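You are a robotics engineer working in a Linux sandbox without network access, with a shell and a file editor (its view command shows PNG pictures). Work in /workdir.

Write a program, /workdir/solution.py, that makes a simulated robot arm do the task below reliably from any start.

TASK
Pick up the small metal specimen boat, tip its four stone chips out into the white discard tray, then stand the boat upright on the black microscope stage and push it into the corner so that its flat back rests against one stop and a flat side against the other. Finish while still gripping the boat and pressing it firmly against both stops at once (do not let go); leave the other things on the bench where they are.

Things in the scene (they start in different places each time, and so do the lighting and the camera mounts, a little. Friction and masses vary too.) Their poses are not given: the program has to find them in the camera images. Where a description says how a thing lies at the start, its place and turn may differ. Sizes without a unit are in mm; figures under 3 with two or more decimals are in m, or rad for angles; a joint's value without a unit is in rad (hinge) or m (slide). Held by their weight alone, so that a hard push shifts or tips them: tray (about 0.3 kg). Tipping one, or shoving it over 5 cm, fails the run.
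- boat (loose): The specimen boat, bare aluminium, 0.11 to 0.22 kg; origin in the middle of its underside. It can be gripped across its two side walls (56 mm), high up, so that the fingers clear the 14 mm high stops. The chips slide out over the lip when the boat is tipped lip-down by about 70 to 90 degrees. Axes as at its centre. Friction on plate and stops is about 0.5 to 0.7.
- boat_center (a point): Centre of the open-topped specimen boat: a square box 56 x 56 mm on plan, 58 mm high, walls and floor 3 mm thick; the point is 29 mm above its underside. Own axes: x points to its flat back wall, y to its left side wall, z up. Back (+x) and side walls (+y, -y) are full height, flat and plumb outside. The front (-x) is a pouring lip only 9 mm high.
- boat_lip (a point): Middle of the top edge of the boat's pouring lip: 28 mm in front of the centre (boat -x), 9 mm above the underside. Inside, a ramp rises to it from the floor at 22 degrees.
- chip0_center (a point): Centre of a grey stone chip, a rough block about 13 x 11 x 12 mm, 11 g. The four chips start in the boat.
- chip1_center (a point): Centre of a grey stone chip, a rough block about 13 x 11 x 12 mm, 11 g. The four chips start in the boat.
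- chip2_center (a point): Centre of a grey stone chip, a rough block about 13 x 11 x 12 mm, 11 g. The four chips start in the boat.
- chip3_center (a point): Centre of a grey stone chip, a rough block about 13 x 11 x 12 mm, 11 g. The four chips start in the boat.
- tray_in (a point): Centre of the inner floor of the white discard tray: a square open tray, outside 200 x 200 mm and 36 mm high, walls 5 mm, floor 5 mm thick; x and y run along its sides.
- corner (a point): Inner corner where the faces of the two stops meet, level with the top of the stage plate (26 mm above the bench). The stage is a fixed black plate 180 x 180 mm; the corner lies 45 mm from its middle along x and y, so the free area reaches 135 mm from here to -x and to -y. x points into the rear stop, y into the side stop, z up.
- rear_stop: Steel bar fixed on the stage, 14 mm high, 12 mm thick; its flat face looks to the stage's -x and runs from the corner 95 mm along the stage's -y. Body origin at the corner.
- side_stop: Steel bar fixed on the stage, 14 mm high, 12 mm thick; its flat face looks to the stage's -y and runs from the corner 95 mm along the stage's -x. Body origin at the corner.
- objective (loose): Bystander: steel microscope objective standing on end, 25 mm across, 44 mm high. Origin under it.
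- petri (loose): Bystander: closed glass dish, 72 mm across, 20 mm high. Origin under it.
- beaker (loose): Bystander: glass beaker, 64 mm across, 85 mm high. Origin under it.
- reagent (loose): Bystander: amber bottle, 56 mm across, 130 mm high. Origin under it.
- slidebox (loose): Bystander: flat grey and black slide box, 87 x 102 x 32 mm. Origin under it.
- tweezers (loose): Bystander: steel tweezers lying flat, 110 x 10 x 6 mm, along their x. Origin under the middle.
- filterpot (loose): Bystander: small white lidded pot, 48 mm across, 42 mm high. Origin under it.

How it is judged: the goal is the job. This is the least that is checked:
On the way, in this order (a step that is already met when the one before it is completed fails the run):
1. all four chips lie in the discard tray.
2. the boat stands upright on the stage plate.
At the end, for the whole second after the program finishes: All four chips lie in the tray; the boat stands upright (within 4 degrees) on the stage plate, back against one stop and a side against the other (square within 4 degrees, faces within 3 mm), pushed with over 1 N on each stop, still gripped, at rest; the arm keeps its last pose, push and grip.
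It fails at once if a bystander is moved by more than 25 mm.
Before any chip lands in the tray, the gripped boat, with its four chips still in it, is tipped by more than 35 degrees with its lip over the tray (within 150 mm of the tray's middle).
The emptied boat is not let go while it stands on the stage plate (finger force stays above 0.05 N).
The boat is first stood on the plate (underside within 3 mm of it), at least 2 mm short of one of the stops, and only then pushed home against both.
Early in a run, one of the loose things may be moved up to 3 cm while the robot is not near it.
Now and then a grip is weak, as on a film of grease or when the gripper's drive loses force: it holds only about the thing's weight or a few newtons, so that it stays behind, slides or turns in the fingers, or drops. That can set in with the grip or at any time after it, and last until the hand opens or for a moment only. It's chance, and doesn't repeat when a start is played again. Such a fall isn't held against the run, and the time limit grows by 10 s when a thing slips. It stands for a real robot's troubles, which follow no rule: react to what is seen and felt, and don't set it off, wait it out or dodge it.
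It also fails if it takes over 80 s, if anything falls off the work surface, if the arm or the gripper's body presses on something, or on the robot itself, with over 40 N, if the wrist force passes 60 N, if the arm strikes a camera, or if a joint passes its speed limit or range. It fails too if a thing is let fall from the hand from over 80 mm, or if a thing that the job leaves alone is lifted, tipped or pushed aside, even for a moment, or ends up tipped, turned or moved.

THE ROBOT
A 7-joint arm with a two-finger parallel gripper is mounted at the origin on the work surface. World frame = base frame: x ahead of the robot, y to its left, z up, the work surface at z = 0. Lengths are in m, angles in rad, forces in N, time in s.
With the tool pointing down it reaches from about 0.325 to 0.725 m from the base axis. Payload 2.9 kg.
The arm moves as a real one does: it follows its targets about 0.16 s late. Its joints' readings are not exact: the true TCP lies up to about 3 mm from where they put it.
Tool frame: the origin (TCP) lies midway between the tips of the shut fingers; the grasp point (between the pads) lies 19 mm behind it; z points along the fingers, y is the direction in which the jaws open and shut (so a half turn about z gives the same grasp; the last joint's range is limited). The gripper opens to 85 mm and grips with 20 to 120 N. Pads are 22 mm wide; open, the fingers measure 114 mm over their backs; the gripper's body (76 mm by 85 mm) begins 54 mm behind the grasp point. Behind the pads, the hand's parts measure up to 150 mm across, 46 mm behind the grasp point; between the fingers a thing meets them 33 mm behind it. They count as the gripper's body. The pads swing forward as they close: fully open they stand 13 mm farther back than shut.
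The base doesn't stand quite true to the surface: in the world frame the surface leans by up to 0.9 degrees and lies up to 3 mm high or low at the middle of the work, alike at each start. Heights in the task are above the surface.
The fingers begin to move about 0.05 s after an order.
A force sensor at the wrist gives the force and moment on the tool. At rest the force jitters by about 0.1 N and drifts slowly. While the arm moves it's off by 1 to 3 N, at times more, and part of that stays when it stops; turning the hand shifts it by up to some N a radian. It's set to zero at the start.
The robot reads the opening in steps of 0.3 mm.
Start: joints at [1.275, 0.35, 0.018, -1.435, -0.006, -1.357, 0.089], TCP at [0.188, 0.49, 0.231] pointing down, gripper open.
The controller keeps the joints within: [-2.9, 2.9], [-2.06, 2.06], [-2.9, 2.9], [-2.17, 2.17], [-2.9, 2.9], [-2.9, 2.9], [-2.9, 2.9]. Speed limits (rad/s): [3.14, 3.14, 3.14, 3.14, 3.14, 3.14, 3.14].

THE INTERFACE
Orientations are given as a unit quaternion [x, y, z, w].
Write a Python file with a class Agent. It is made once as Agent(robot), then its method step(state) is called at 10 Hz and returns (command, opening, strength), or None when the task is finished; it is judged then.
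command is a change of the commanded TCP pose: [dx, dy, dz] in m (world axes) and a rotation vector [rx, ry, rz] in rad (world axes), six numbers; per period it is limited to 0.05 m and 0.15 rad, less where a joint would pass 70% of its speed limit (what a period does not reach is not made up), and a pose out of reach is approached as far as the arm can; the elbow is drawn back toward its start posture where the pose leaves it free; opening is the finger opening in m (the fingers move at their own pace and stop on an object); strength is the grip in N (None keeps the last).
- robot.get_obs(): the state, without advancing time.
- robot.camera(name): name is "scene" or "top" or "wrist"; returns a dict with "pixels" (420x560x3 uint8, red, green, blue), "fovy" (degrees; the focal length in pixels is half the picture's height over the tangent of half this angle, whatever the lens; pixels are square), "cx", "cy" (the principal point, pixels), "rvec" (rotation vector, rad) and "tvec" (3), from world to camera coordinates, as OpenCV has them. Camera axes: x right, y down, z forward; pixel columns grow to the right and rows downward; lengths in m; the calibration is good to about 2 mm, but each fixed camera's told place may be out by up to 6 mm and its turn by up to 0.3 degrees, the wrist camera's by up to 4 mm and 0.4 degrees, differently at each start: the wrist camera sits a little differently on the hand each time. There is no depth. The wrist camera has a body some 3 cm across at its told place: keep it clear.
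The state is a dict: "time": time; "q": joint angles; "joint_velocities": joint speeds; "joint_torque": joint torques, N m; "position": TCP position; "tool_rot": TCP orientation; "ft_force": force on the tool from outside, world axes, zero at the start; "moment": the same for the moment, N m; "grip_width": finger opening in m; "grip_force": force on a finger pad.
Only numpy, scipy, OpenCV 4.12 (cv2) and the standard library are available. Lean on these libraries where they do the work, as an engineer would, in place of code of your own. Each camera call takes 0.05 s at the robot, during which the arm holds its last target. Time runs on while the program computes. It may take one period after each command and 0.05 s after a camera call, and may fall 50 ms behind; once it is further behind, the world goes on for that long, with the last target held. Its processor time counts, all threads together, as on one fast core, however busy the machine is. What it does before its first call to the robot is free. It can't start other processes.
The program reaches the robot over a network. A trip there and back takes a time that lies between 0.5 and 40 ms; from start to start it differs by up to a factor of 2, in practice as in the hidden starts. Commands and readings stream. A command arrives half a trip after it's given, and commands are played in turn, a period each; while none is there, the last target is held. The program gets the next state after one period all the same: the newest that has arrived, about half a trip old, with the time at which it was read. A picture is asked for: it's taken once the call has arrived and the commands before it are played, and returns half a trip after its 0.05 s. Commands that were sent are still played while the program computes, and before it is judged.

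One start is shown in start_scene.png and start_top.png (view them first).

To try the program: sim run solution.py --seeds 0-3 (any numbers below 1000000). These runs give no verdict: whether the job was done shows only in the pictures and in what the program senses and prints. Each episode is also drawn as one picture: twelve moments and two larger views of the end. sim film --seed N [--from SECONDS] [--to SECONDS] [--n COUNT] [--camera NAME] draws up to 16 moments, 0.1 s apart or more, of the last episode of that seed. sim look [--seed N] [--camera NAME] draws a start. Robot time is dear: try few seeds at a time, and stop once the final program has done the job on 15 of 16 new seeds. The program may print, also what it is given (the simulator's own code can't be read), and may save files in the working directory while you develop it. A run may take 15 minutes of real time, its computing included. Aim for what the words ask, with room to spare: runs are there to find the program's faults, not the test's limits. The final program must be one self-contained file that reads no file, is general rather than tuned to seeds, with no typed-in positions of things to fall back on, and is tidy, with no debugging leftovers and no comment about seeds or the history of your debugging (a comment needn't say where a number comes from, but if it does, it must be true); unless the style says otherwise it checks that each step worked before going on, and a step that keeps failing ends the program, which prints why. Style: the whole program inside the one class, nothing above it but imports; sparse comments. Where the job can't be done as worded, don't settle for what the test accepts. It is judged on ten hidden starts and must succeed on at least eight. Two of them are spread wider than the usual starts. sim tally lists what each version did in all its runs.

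View /workdir/start_scene.png

View /workdir/start_top.png

```bash
cd /workdir; ls -la; sim --help; nproc; python3 -c "import numpy,scipy,cv2;print(numpy.__version__,scipy.__version__,cv2.__version__)"
```

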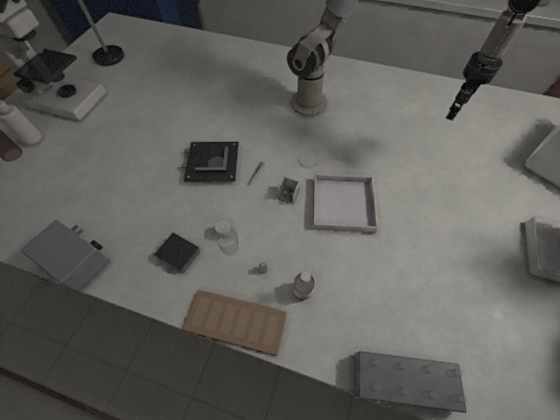

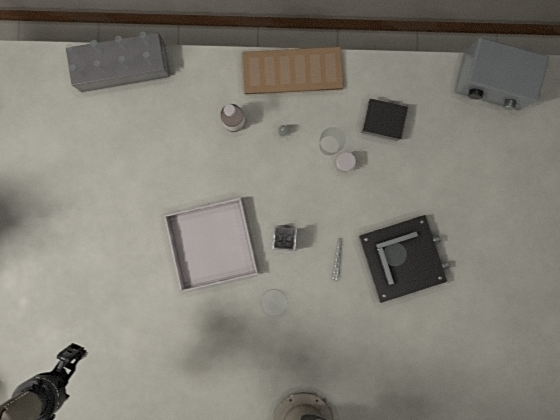

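```text
total 568
drwxr-xr-x  3 agent agent   4096 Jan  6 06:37 .
drwxr-xr-x 23 root  root    4096 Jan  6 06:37 ..
drwxr-xr-x  2 agent agent   4096 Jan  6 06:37 pics
-rw-r--r--  1 agent agent 285336 Jan  1  1970 start_scene.png
-rw-r--r--  1 agent agent 280995 Jan  1  1970 start_top.png
usage: sim [-h] {run,look,film,tally} ...

positional arguments:
  {run,look,film,tally}

options:
  -h, --help            show this help message and exit
4
2.3.5 1.16.1 4.12.0
```

```bash
cd /workdir; for c in run look film tally; do sim $c --help; done; ls pics; sim tally; for s in 0 1 2 3; do sim look --seed $s --camera top; done; sim look --seed 0 --camera wrist; ls pics
```

```text
usage: sim run [-h] [--seeds SEEDS] [--film] program

positional arguments:
  program

options:
  -h, --help     show this help message and exit
  --seeds SEEDS
  --film
usage: sim look [-h] [--seed SEED] [--camera CAMERA]

options:
  -h, --help       show this help message and exit
  --seed SEED
  --camera CAMERA
usage: sim film [-h] [--seed SEED] [--from START] [--to STOP] [--n N]
                [--camera CAMERA]

options:
  -h, --help       show this help message and exit
  --seed SEED
  --from START
  --to STOP
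  --n N
  --camera CAMERA
usage: sim tally [-h] [program]

positional arguments:
  program

options:
  -h, --help  show this help message and exit
no runs yet
picture: /workdir/pics/look_1.png
picture: /workdir/pics/look_2.png
picture: /workdir/pics/look_3.png
picture: /workdir/pics/look_4.png
picture: /workdir/pics/look_5.png
look_1.png
look_2.png
look_3.png
look_4.png
look_5.png
```

```bash
cd /workdir; python3 -c "
import cv2,numpy as np
im=[cv2.imread(f'pics/look_{i}.png') for i in range(1,6)]
print([i.shape for i in im])
cv2.imwrite('m.png',np.vstack([np.hstack(im[:2]),np.hstack(im[2:4])]))"
```

View /workdir/m.png

View /workdir/pics/look_5.png

```text
[(420, 560, 3), (420, 560, 3), (420, 560, 3), (420, 560, 3), (420, 560, 3)]
```

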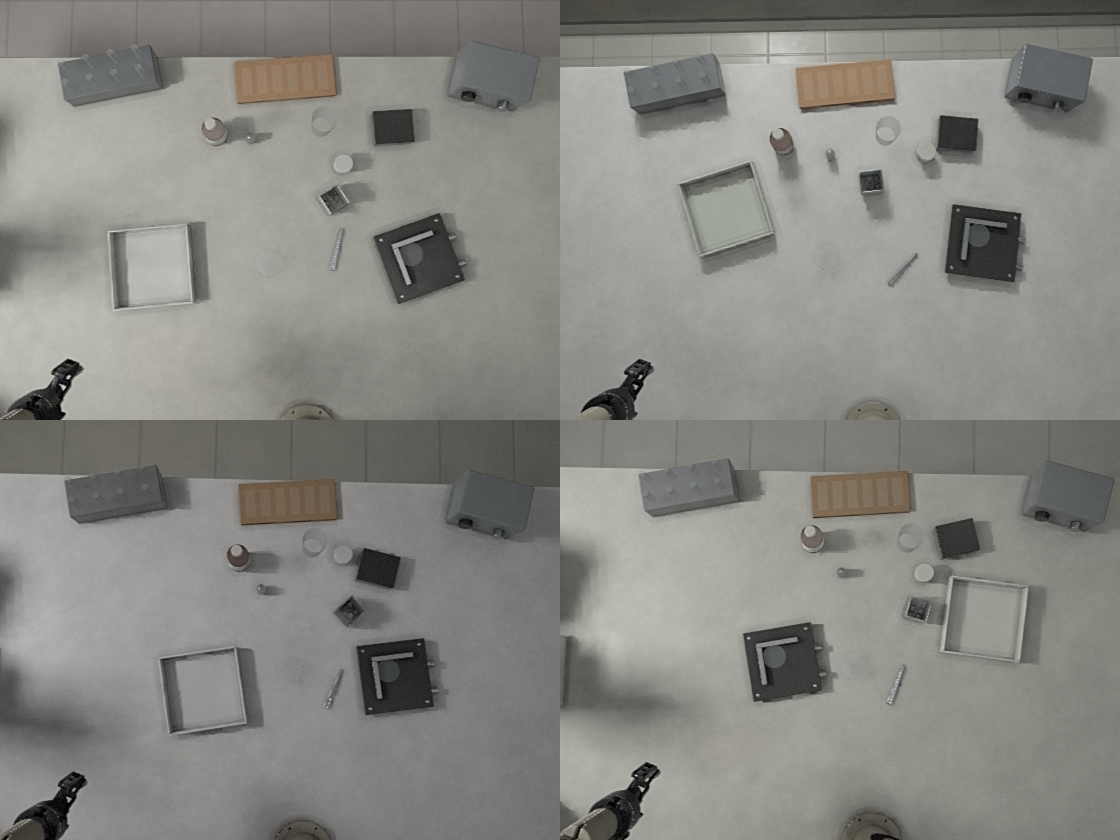

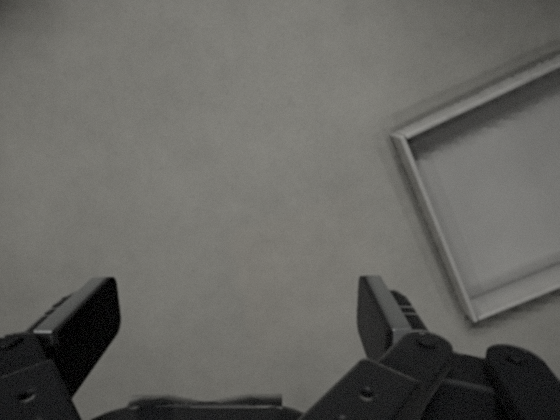

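```bash
cd /workdir; for s in $(seq 4 19); do sim look --seed $s --camera top >/dev/null; done; python3 -c "
import cv2,numpy as np
im=[cv2.imread(f'pics/look_{i}.png')[60:380,70:520] for i in range(6,22)]
cv2.imwrite('m.png',np.vstack([np.hstack(im[i:i+4]) for i in range(0,16,4)]))"
mkdir -p d; cat > probe.py <<'E'
import numpy as np, pickle
from scipy.spatial.transform import Rotation as R
class Agent:
    def __init__(s, robot):
        s.r=robot; np.set_printoptions(precision=4,suppress=True)
        print([a for a in dir(robot) if not a.startswith('_')])
    def step(s,st):
        print(st)
        for n in ('top','scene','wrist'):
            c=s.r.camera(n); Rc=R.from_rotvec(c['rvec']).as_matrix(); p=-Rc.T@c['tvec']
            print(n,{k:v for k,v in c.items() if k!='pixels'},p,Rc.T)
        Rt=R.from_quat(st['tool_rot']).as_matrix()
        print(Rt); print(Rt.T@(p-st['position']),Rt.T@Rc.T)
        return None
E
sim run probe.py --seeds 0
```

View /workdir/m.png

```text
seed 0: ran (1.5 s)
  peaks (forces smoothed over 0.04 s; joint_speed as a share of its limit): {'wrist_N': 0.42, 'joint_speed': 0.0}
  printed:
    ['Unreachable', 'camera', 'get_obs']
    {'time': 0.0, 'q': array([ 1.2706,  0.3498,  0.0222, -1.4413, -0.0011, -1.3575,  0.0908]), 'joint_velocities': array([ 0.0066, -0.0008,  0.0035,  0.0014,  0.0027,  0.0019,  0.0003]), 'joint_torque': array([  0.002 , -34.8369,  -1.2829,  12.3157,  -1.1449,  -0.0016,
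             0.015 ]), 'position': array([0.1862, 0.488 , 0.2283]), 'tool_rot': array([ 0.8251,  0.565 , -0.0047, -0.0003]), 'ft_force': array([0., 0., 0.]), 'moment': array([-0.0035, -0.0023, -0.0052]), 'grip_force': 0.0, 'grip_width': 0.085536}
    top {'fovy': 49.33013965414156, 'cx': 277.1959779495591, 'cy': 206.50963937778036, 'rvec': array([ 2.1755, -2.1906,  0.1087]), 'tvec': array([0.0764, 0.5736, 1.1403])} [0.4732 0.0875 1.1847] [[-0.0074 -0.9962  0.0867]
     [-0.9999  0.0063 -0.013 ]
     [ 0.0124 -0.0867 -0.9962]]
    scene {'fovy': 69.64892512706814, 'cx': 281.8721447801803, 'cy': 210.0962590292126, 'rvec': array([ 1.6511,  2.246 , -0.5882]), 'tvec': array([ 0.0838, -0.4682,  1.2574])} [0.9965 0.2318 0.8722] [[-0.3     0.8348 -0.4616]
     [ 0.9539  0.2591 -0.1515]
     [-0.0069 -0.4858 -0.8741]]
    wrist {'fovy': 56.14223545789578, 'cx': 281.9181962209297, 'cy': 209.22444693493918, 'rvec': array([-2.8267,  0.5281,  0.0824]), 'tvec': array([-0.0125,  0.4691,  0.5154])} [0.2277 0.5444 0.371 ] [[ 0.9322 -0.347  -0.1033]
     [-0.362  -0.8989 -0.2469]
     [-0.0072  0.2675 -0.9635]]
    [[ 0.3615  0.9323 -0.0082]
     [ 0.9323 -0.3615 -0.0049]
     [-0.0075 -0.0059 -1.    ]]
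    [ 0.0665  0.0174 -0.1433] [[-0.0005 -0.9655 -0.2603]
     [ 1.     -0.0001 -0.0015]
     [ 0.0014 -0.2603  0.9655]]
1 run
```

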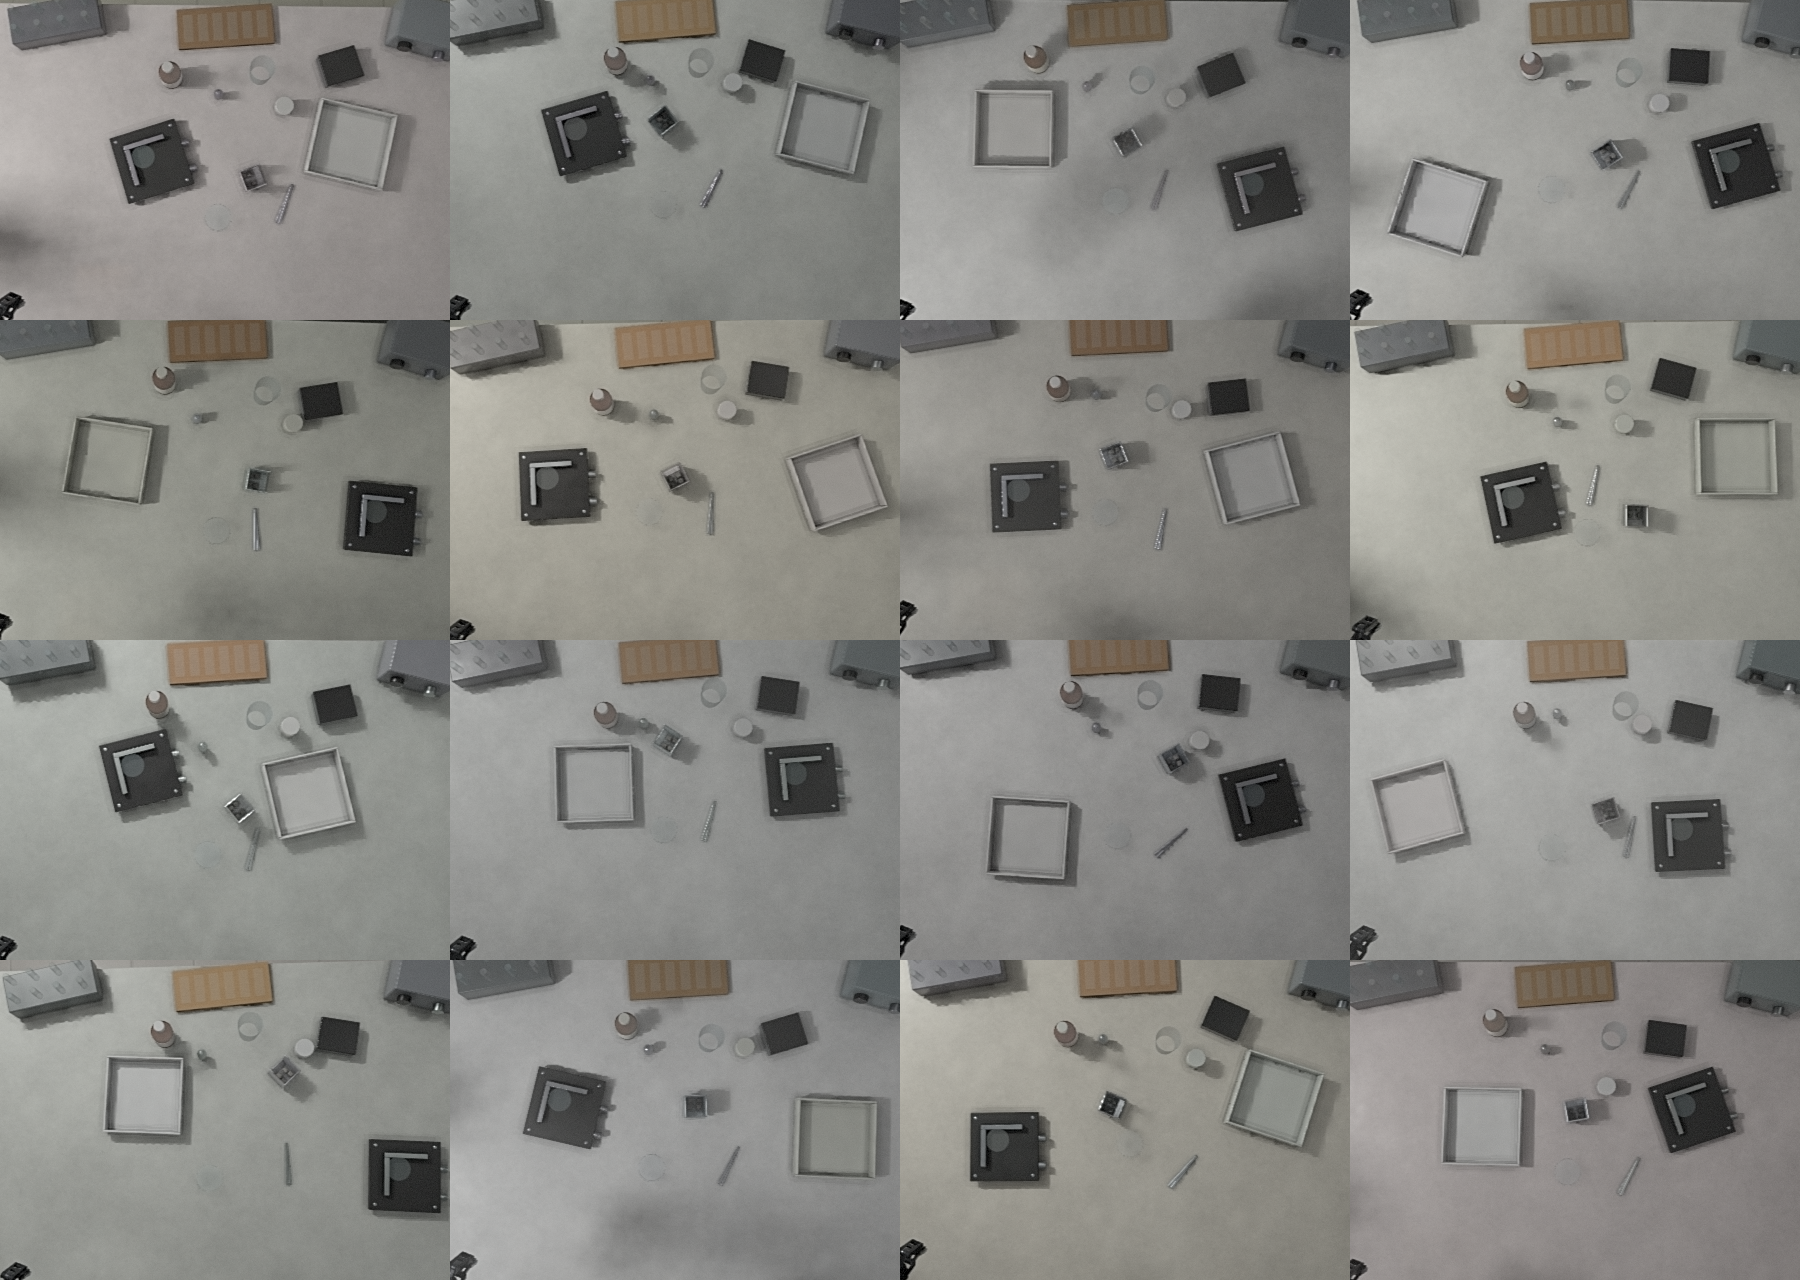

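```bash
cd /workdir; python3 -c "
import cv2,numpy as np
P=[(253,178),(663,121),(1127,141),(1607,154),(257,479),(676,478),(1114,455),(1637,516),(239,808),(668,741),(1173,759),(1606,811),(283,1074),(696,1105),(1112,1104),(1577,1111)]
m=cv2.imread('m.png')
im=[cv2.resize(m[y-28:y+28,x-28:x+28],None,fx=6,fy=6,interpolation=cv2.INTER_CUBIC) for x,y in P]
cv2.imwrite('m2.png',cv2.convertScaleAbs(np.vstack([np.hstack(im[i:i+4]) for i in range(0,16,4)]),alpha=1.4))"
```

View /workdir/m2.png

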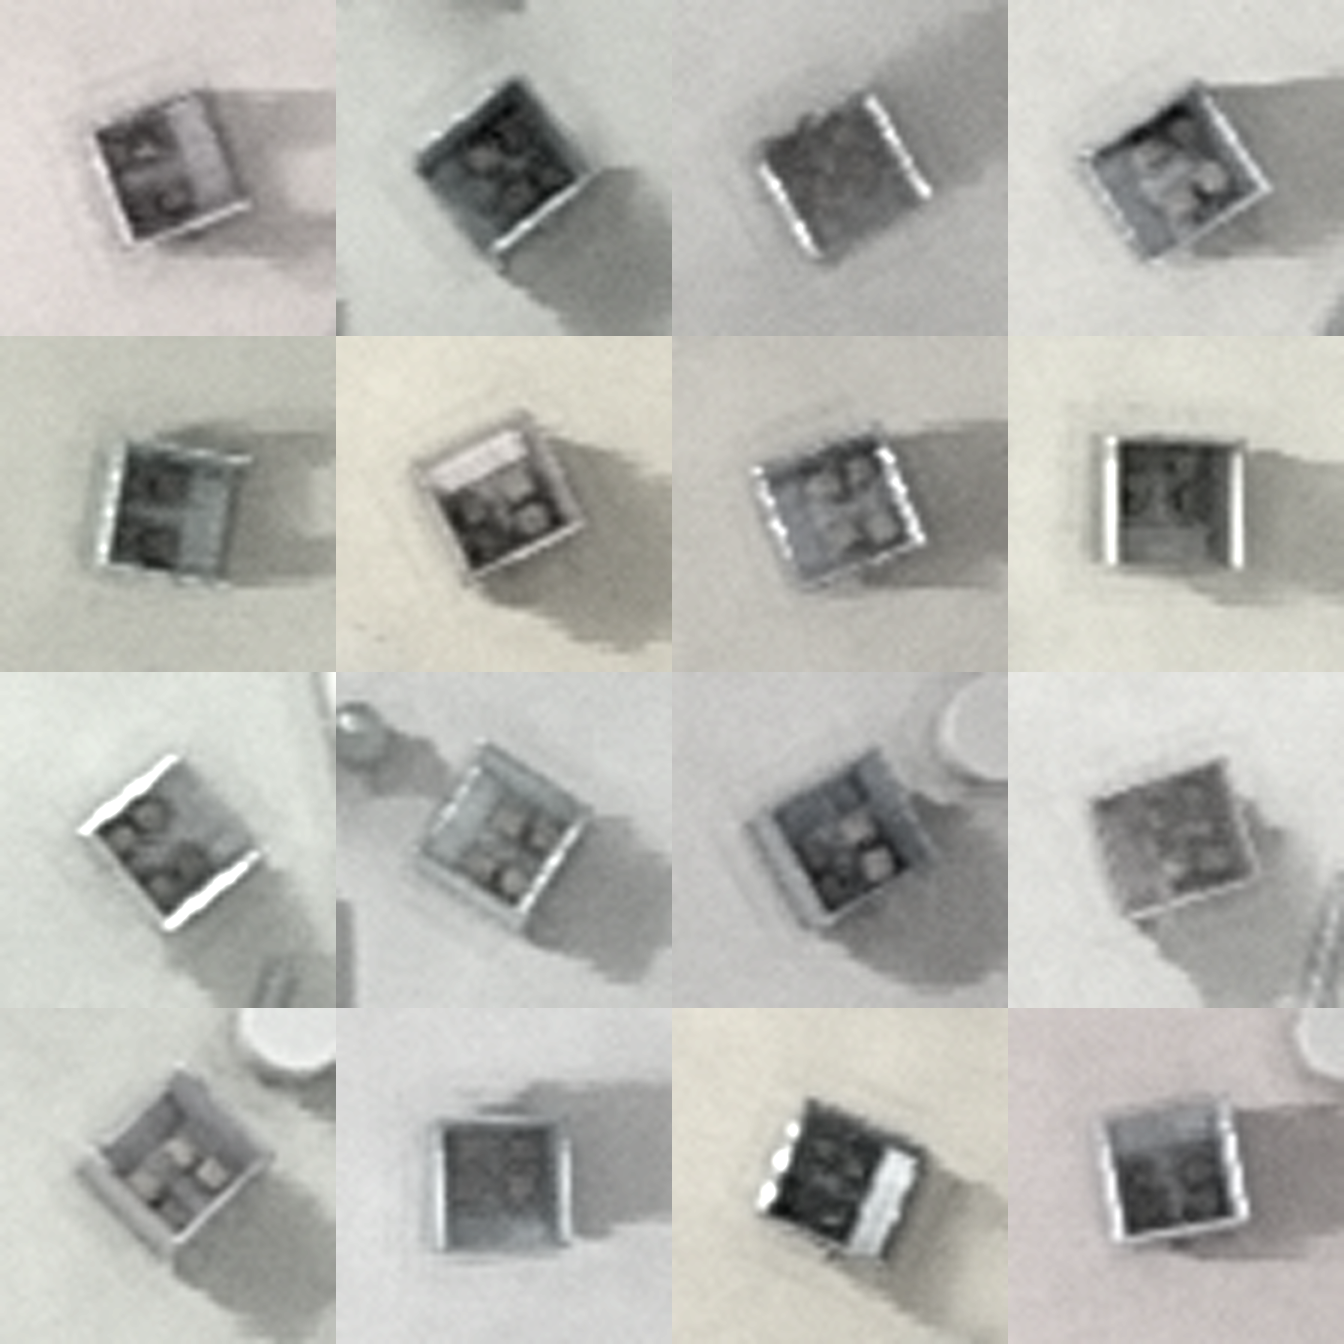

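```bash
cd /workdir; cat > coarse.py <<'E'
import cv2,numpy as np,time
from scipy.spatial.transform import Rotation as R
def view(c):
    h=c['pixels'].shape[0]; f=h/2/np.tan(np.radians(c['fovy'])/2)
    return dict(im=c['pixels'],K=np.array([[f,0,c['cx']],[0,f,c['cy']],[0,0,1]]),R=R.from_rotvec(c['rvec']).as_matrix(),t=np.array(c['tvec']))
PX=.0025; O=np.array([.2,-.6]); SZ=(280,480)
def plan(v,z):
    H=v['K']@np.column_stack([v['R'][:,0]*PX,v['R'][:,1]*PX,v['R']@[*O,z]+v['t']])
    return cv2.warpPerspective(v['im'],H,SZ,flags=cv2.INTER_LINEAR|cv2.WARP_INVERSE_MAP,borderMode=cv2.BORDER_REPLICATE)
def shade(im):
    g=cv2.cvtColor(im,cv2.COLOR_RGB2GRAY)
    bg=cv2.medianBlur(g,151)
    return np.log((g+5.)/(bg+5.)).astype(np.float32)
def square(side,a,lo=None):
    n=int(side*.75/PX)+4; y,x=np.mgrid[-n:n+1,-n:n+1]*PX
    return x*np.cos(a)+y*np.sin(a),-x*np.sin(a)+y*np.cos(a)
def best(maps):
    m=np.array(maps); k,r,c=np.unravel_index(m.argmax(),m.shape); return k,O+PX*np.array([c,r]),m.max()
def detect(v):
    A=np.radians(np.arange(-45,45,3))
    s=shade(plan(v,.026)); dark=np.clip(-s,0,.7); M=[]
    for a in A:
        x,y=square(.2,a); d=np.maximum(abs(x),abs(y)); i=d<.09; o=(d<.105)&~i
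        M.append(cv2.filter2D(dark,-1,(i/i.sum()-o/o.sum()).astype(np.float32)))
    k,ps,q1=best(M); ya=A[k]
    s=cv2.GaussianBlur(shade(plan(v,.036)),(0,0),.7); gx,gy=cv2.Scharr(s,-1,1,0)/32,cv2.Scharr(s,-1,0,1)/32;M=[]
    Y,X=np.mgrid[:SZ[1],:SZ[0]]*PX; X=X+O[0];Y=Y+O[1]
    for a in A:
        x,y=square(.2,a); gu,gv=abs(gx*np.cos(a)+gy*np.sin(a)),abs(-gx*np.sin(a)+gy*np.cos(a)); S=[]
        for p,q,g in ((x,y,gu-gv),(-x,y,gu-gv),(y,x,gv-gu),(-y,x,gv-gu)):
            k=(abs(p-.0975)<.005)&(abs(q)<.09); S.append(cv2.filter2D(np.clip(g,-.05,.05).astype(np.float32),-1,(k/k.sum()).astype(np.float32)))
        M.append((np.min(S,0)+np.mean(S,0))*(np.hypot(X-ps[0],Y-ps[1])>.17))
    k,pt,q2=best(M); yt=A[k]
    im=plan(v,.04); s=shade(im); f=im.astype(np.float32)
    red=cv2.GaussianBlur(f[...,0]/(f.mean(2)+5),(0,0),1.5); red-=np.median(red)
    dark=np.clip(-s,0,.5); tex=np.minimum(abs(s-cv2.GaussianBlur(s,(0,0),2)),.15)
    m=(cv2.blur(dark,(19,19))-cv2.blur(dark,(41,41)))*cv2.blur(tex,(17,17))
    m*=cv2.blur((red>.06).astype(np.float32),(25,25))<.08
    for p,a,h in((ps,ya,.115),(pt,yt,.12)):
        m*=np.maximum(abs((X-p[0])*np.cos(a)+(Y-p[1])*np.sin(a)),abs(-(X-p[0])*np.sin(a)+(Y-p[1])*np.cos(a)))>h
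    m*=(np.hypot(X,Y)<.78)&(np.hypot(X,Y)>.28)&(X>.26)
    C=[]
    for i in range(3):
        _,p,q=best([m]); C.append((p,q)); m*=np.hypot(X-p[0],Y-p[1])>.05
    return ps,ya,q1,pt,yt,q2,C
if __name__=='__main__':
  out=[]
  for i in [1,2,3,4]+list(range(6,22)):
    v=view(dict(pixels=cv2.imread(f'pics/look_{i}.png')[...,::-1].copy(),fovy=49.33,cx=277.2,cy=206.5,rvec=[2.1755,-2.1906,.1087],tvec=[.0764,.5736,1.1403]))
    t=time.time();ps,ya,q1,pt,yt,q2,C=detect(v)
    print(i,ps.round(2),round(ya,2),round(q1,2),pt.round(2),round(yt,2),round(q2,3),[(p.round(2).tolist(),round(float(q)*1e3,1)) for p,q in C],round(time.time()-t,2))
    im=plan(v,.03)[...,::-1].copy()
    for p,a,s in((ps,ya,.18),(pt,yt,.2),(C[0][0],0,.08)):
        cv2.polylines(im,[cv2.boxPoints((tuple((p-O)/PX),(s/PX,s/PX),np.degrees(a))).round().astype(int)],True,(0,0,255))
    out.append(im[40:440,:260].transpose(1,0,2)[::-1,::-1])
  cv2.imwrite('m.png',np.vstack([np.hstack(out[i:i+4]) for i in range(0,20,4)]))
E
python3 coarse.py
```

View /workdir/m.png

```text
1 [ 0.44 -0.28] 0.31 0.43 [0.43 0.39] 0.1 0.071 [([0.59, -0.06], 20.8), ([0.75, -0.19], 11.5), ([0.52, 0.28], 11.4)] 7.43
2 [ 0.48 -0.3 ] -0.16 0.46 [0.57 0.35] 0.31 0.075 [([0.64, -0.02], 25.6), ([0.7, 0.21], 11.3), ([0.73, -0.27], 9.7)] 7.44
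3 [ 0.44 -0.22] 0.1 0.49 [0.42 0.26] 0.16 0.077 [([0.61, -0.11], 23.1), ([0.75, -0.15], 13.9), ([0.69, -0.21], 13.0)] 7.5
4 [0.49 0.21] 0.16 0.47 [ 0.59 -0.3 ] -0.16 0.069 [([0.61, -0.13], 23.6), ([0.71, 0.05], 7.2), ([0.7, -0.19], 6.1)] 7.23
6 [0.54 0.21] 0.31 0.47 [ 0.58 -0.3 ] -0.26 0.074 [([0.49, -0.04], 22.4), ([0.75, 0.15], 13.8), ([0.74, -0.24], 9.4)] 6.23
7 [0.61 0.26] 0.26 0.4 [ 0.62 -0.35] -0.26 0.083 [([0.64, 0.06], 25.1), ([0.76, 0.16], 10.5), ([0.74, 0.09], 8.8)] 6.7
8 [ 0.46 -0.31] 0.26 0.47 [0.62 0.31] 0.0 0.086 [([0.59, 0.03], 18.8), ([0.72, -0.19], 8.8), ([0.74, -0.25], 8.6)] 7.81
9 [ 0.52 -0.38] 0.26 0.45 [0.43 0.36] -0.31 0.084 [([0.56, -0.05], 21.1), ([0.77, 0.12], 13.2), ([0.75, -0.23], 9.5)] 7.66
10 [ 0.44 -0.36] -0.1 0.51 [0.6  0.32] -0.16 0.08 [([0.54, -0.05], 23.1), ([0.7, -0.19], 14.5), ([0.76, -0.18], 13.1)] 7.67
11 [0.53 0.33] 0.05 0.41 [ 0.53 -0.38] 0.31 0.079 [([0.54, 0.03], 22.3), ([0.73, 0.2], 14.1), ([0.7, -0.14], 7.6)] 6.84
12 [0.5  0.28] 0.05 0.48 [ 0.54 -0.3 ] 0.26 0.077 [([0.6, 0.05], 18.6), ([0.73, -0.27], 12.1), ([0.72, -0.2], 12.1)] 6.31
13 [0.48 0.16] 0.21 0.45 [ 0.58 -0.39] 0.0 0.084 [([0.45, -0.12], 28.7), ([0.74, 0.14], 8.0), ([0.67, -0.13], 6.7)] 7.47
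14 [0.58 0.23] 0.26 0.38 [ 0.55 -0.18] 0.21 0.083 [([0.52, -0.0], 19.9), ([0.67, 0.32], 14.4), ([0.75, -0.23], 8.9)] 7.76
15 [ 0.59 -0.3 ] 0.05 0.45 [0.56 0.21] 0.0 0.08 [([0.68, 0.04], 14.9), ([0.74, 0.19], 9.3), ([0.65, 0.33], 8.7)] 6.11
16 [ 0.54 -0.32] 0.21 0.44 [0.43 0.24] -0.05 0.076 [([0.64, -0.09], 19.5), ([0.39, 0.37], 8.2), ([0.72, 0.09], 7.4)] 6.14
17 [ 0.45 -0.26] 0.05 0.46 [0.52 0.42] 0.26 0.073 [([0.52, -0.05], 17.6), ([0.71, -0.3], 9.1), ([0.74, 0.15], 8.3)] 6.47
18 [ 0.4  -0.42] -0.05 0.39 [0.6  0.23] -0.05 0.078 [([0.66, -0.12], 14.9), ([0.71, -0.3], 8.8), ([0.72, -0.22], 8.4)] 5.27
19 [0.58 0.31] -0.21 0.43 [ 0.5  -0.38] -0.05 0.08 [([0.58, -0.02], 21.3), ([0.77, 0.15], 8.3), ([0.73, -0.22], 7.7)] 7.33
20 [0.47 0.33] -0.05 0.42 [ 0.59 -0.35] -0.31 0.081 [([0.58, 0.07], 25.6), ([0.75, 0.16], 13.2), ([0.74, 0.07], 7.9)] 7.67
21 [ 0.56 -0.27] 0.31 0.48 [0.52 0.26] 0.0 0.066 [([0.55, 0.03], 25.9), ([0.73, -0.17], 13.6), ([0.72, -0.24], 11.4)] 5.96
```

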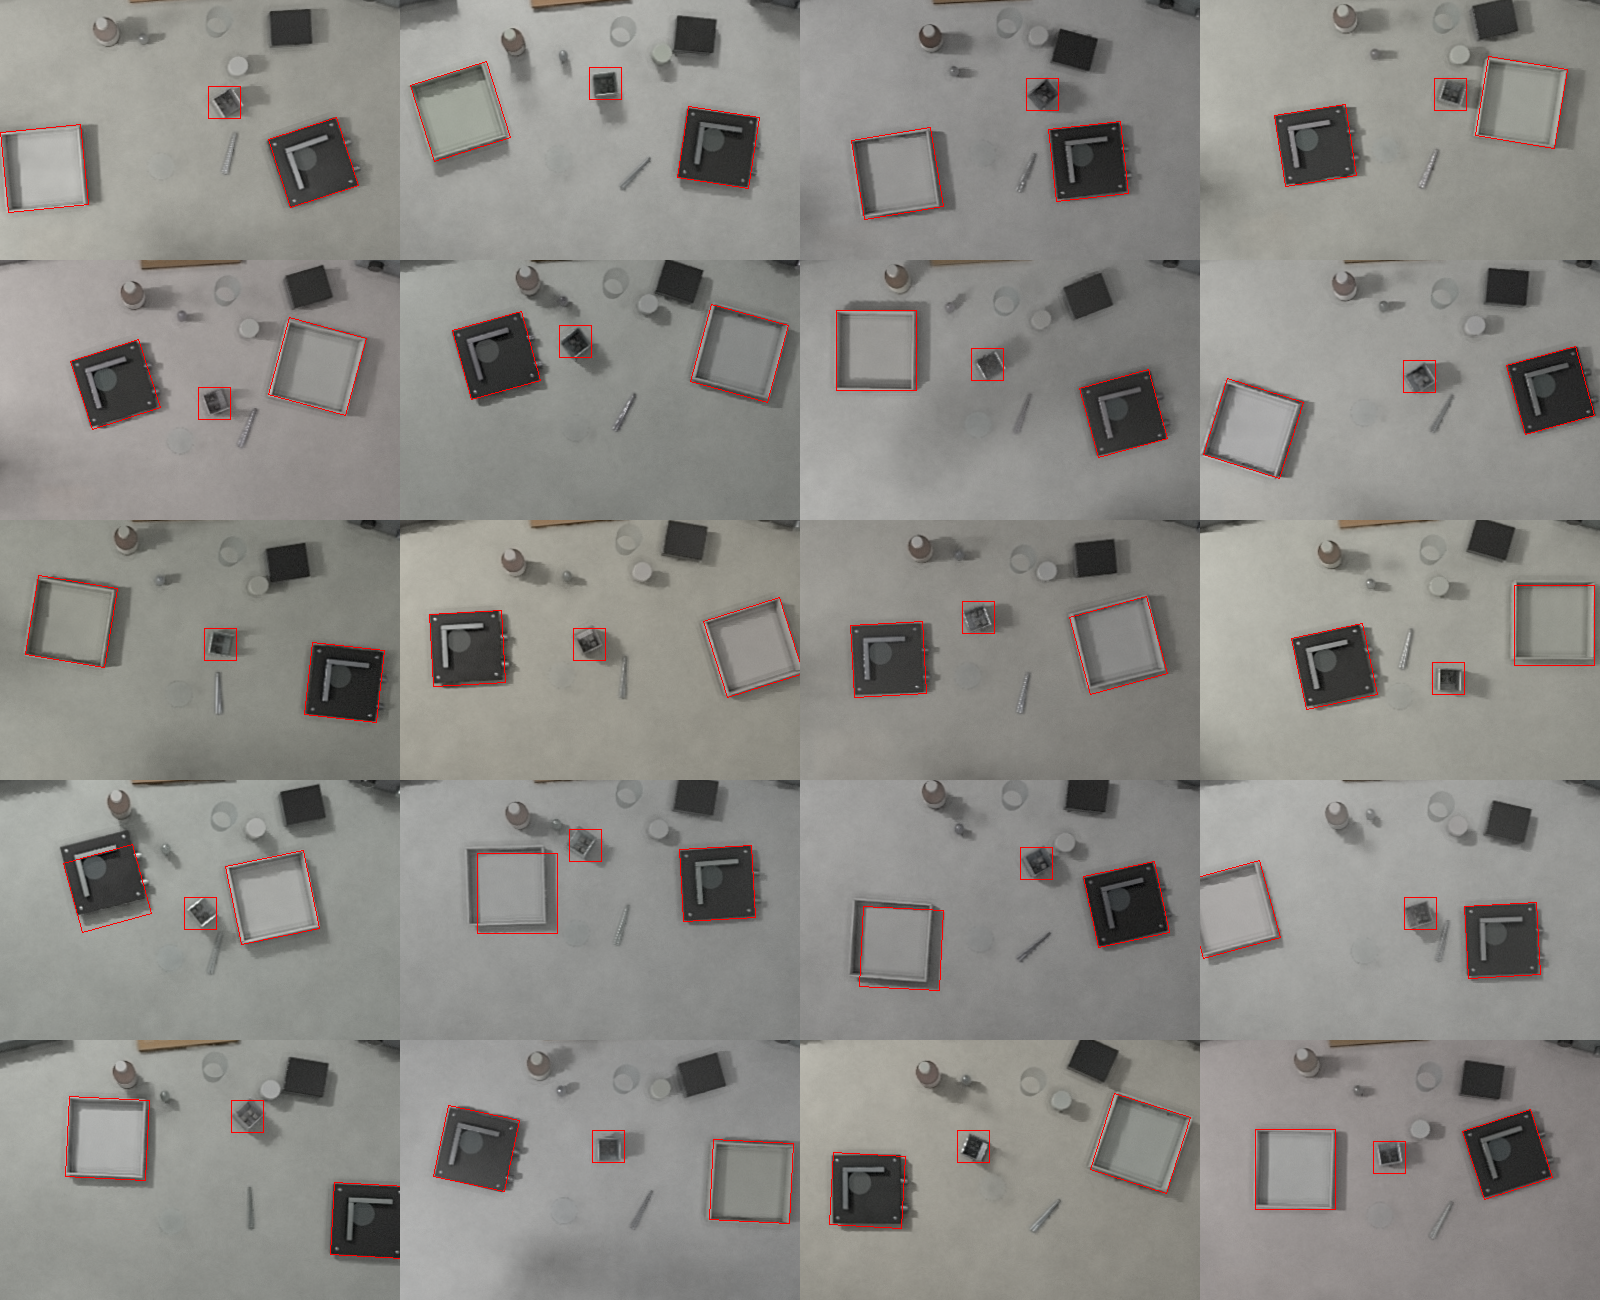

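```bash
cd /workdir; sed '/^if __name__/,$d' coarse.py | sed 's/np.arange(-45,45,3)/np.arange(-24,25,8)/' > probe.py; cat >> probe.py <<'E'
import pickle
class Agent:
    def __init__(s, robot):
        s.r=robot; s.g=None; s.log=[]; s.pics=[]
    def step(s,st):
        s.st=st; s.log.append(st)
        if s.g is None:
            s.p=st['position'].copy(); s.R=R.from_quat(st['tool_rot']); s.g=s.run()
        c=next(s.g,None)
        if c is not None: s.log[-1]=dict(st,cp=s.p.copy(),cr=s.R.as_quat())
        return c
    def move(s,p,Rt,wait=5):
        p0,R0=s.p.copy(),s.R; w=(Rt*R0.inv()).as_rotvec(); n=int(max(np.linalg.norm(p-p0)/.025,np.linalg.norm(w)/.08,3))+1
        for i in range(1,n+1):
            u=(1-np.cos(np.pi*i/n))/2; pn=p0+(p-p0)*u; Rn=R.from_rotvec(w*u)*R0
            c=np.r_[pn-s.p,(Rn*s.R.inv()).as_rotvec()]; s.p,s.R=pn,Rn
            yield c,.085,None
        for i in range(wait): yield np.zeros(6),.085,None
    def snap(s,tag,names):
        for n in names: s.pics.append((tag,n,s.r.camera(n),s.st))
    def run(s):
        s.snap('start',['top','scene'])
        ps,ya,q1,pt,yt,q2,C=detect(view(s.pics[0][2])); pb=C[0][0]
        D=lambda y,t=0:R.from_euler('ZYX',[y,t,np.pi])
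        u=pb/np.linalg.norm(pb); az=np.arctan2(u[1],u[0])
        yield from s.move(np.r_[pb-.03*u,.17],D(az)); s.snap('boat',['wrist','scene'])
        yield from s.move(np.r_[pb,.11],D(az+1.2)); s.snap('boat2',['wrist'])
        yield from s.move(np.r_[ps-[.03,0],.18],D(0)); s.snap('stage',['wrist'])
        if pb[0]<.6:
            yield from s.move(np.r_[.55,0,.3],D(.8,.9)); 
            yield from s.move(np.r_[.55,.1,.25],D(-.6,-.5)); 
        pickle.dump((s.log,s.pics,(ps,pt,pb)),open('d/p_%d.pkl'%(int(pb[0]*1e3)*1000+int(abs(pb[1])*1e3)),'wb'))
E
sim run probe.py --seeds 0-3; ls d
```

```text
seed 0: ran (14.19 s, 0.39 s of it while the program computed)
  peaks (forces smoothed over 0.04 s; joint_speed as a share of its limit): {'wrist_N': 1.56, 'joint_speed': 0.39}
seed 1: ran (9.29 s, 0.4 s of it while the program computed)
  peaks (forces smoothed over 0.04 s; joint_speed as a share of its limit): {'wrist_N': 1.57, 'joint_speed': 0.34}
seed 2: ran (9.5 s, 0.53 s of it while the program computed)
  peaks (forces smoothed over 0.04 s; joint_speed as a share of its limit): {'wrist_N': 1.11, 'joint_speed': 0.34}
seed 3: ran (14.96 s, 0.77 s of it while the program computed)
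  peaks (forces smoothed over 0.04 s; joint_speed as a share of its limit): {'wrist_N': 1.73, 'joint_speed': 0.54}
seed 0 drawn, picture: /workdir/pics/film_5_0.png
seed 1 drawn, picture: /workdir/pics/film_5_1.png
seed 2 drawn, picture: /workdir/pics/film_5_2.png
seed 3 drawn, picture: /workdir/pics/film_5_3.png
4 run
p_592062.pkl
p_597104.pkl
p_620107.pkl
p_635005.pkl
```

```bash
cd /workdir; python3 -c "
import cv2,numpy as np,pickle,glob
rows=[]
for f in sorted(glob.glob('d/p_*')):
    log,pics,_=pickle.load(open(f,'rb'))
    rows.append(np.hstack([c['pixels'][...,::-1] for t,n,c,s in pics if n=='wrist']))
cv2.imwrite('m.png',np.vstack(rows))"
```

View /workdir/m.png

View /workdir/pics/film_5_0.png

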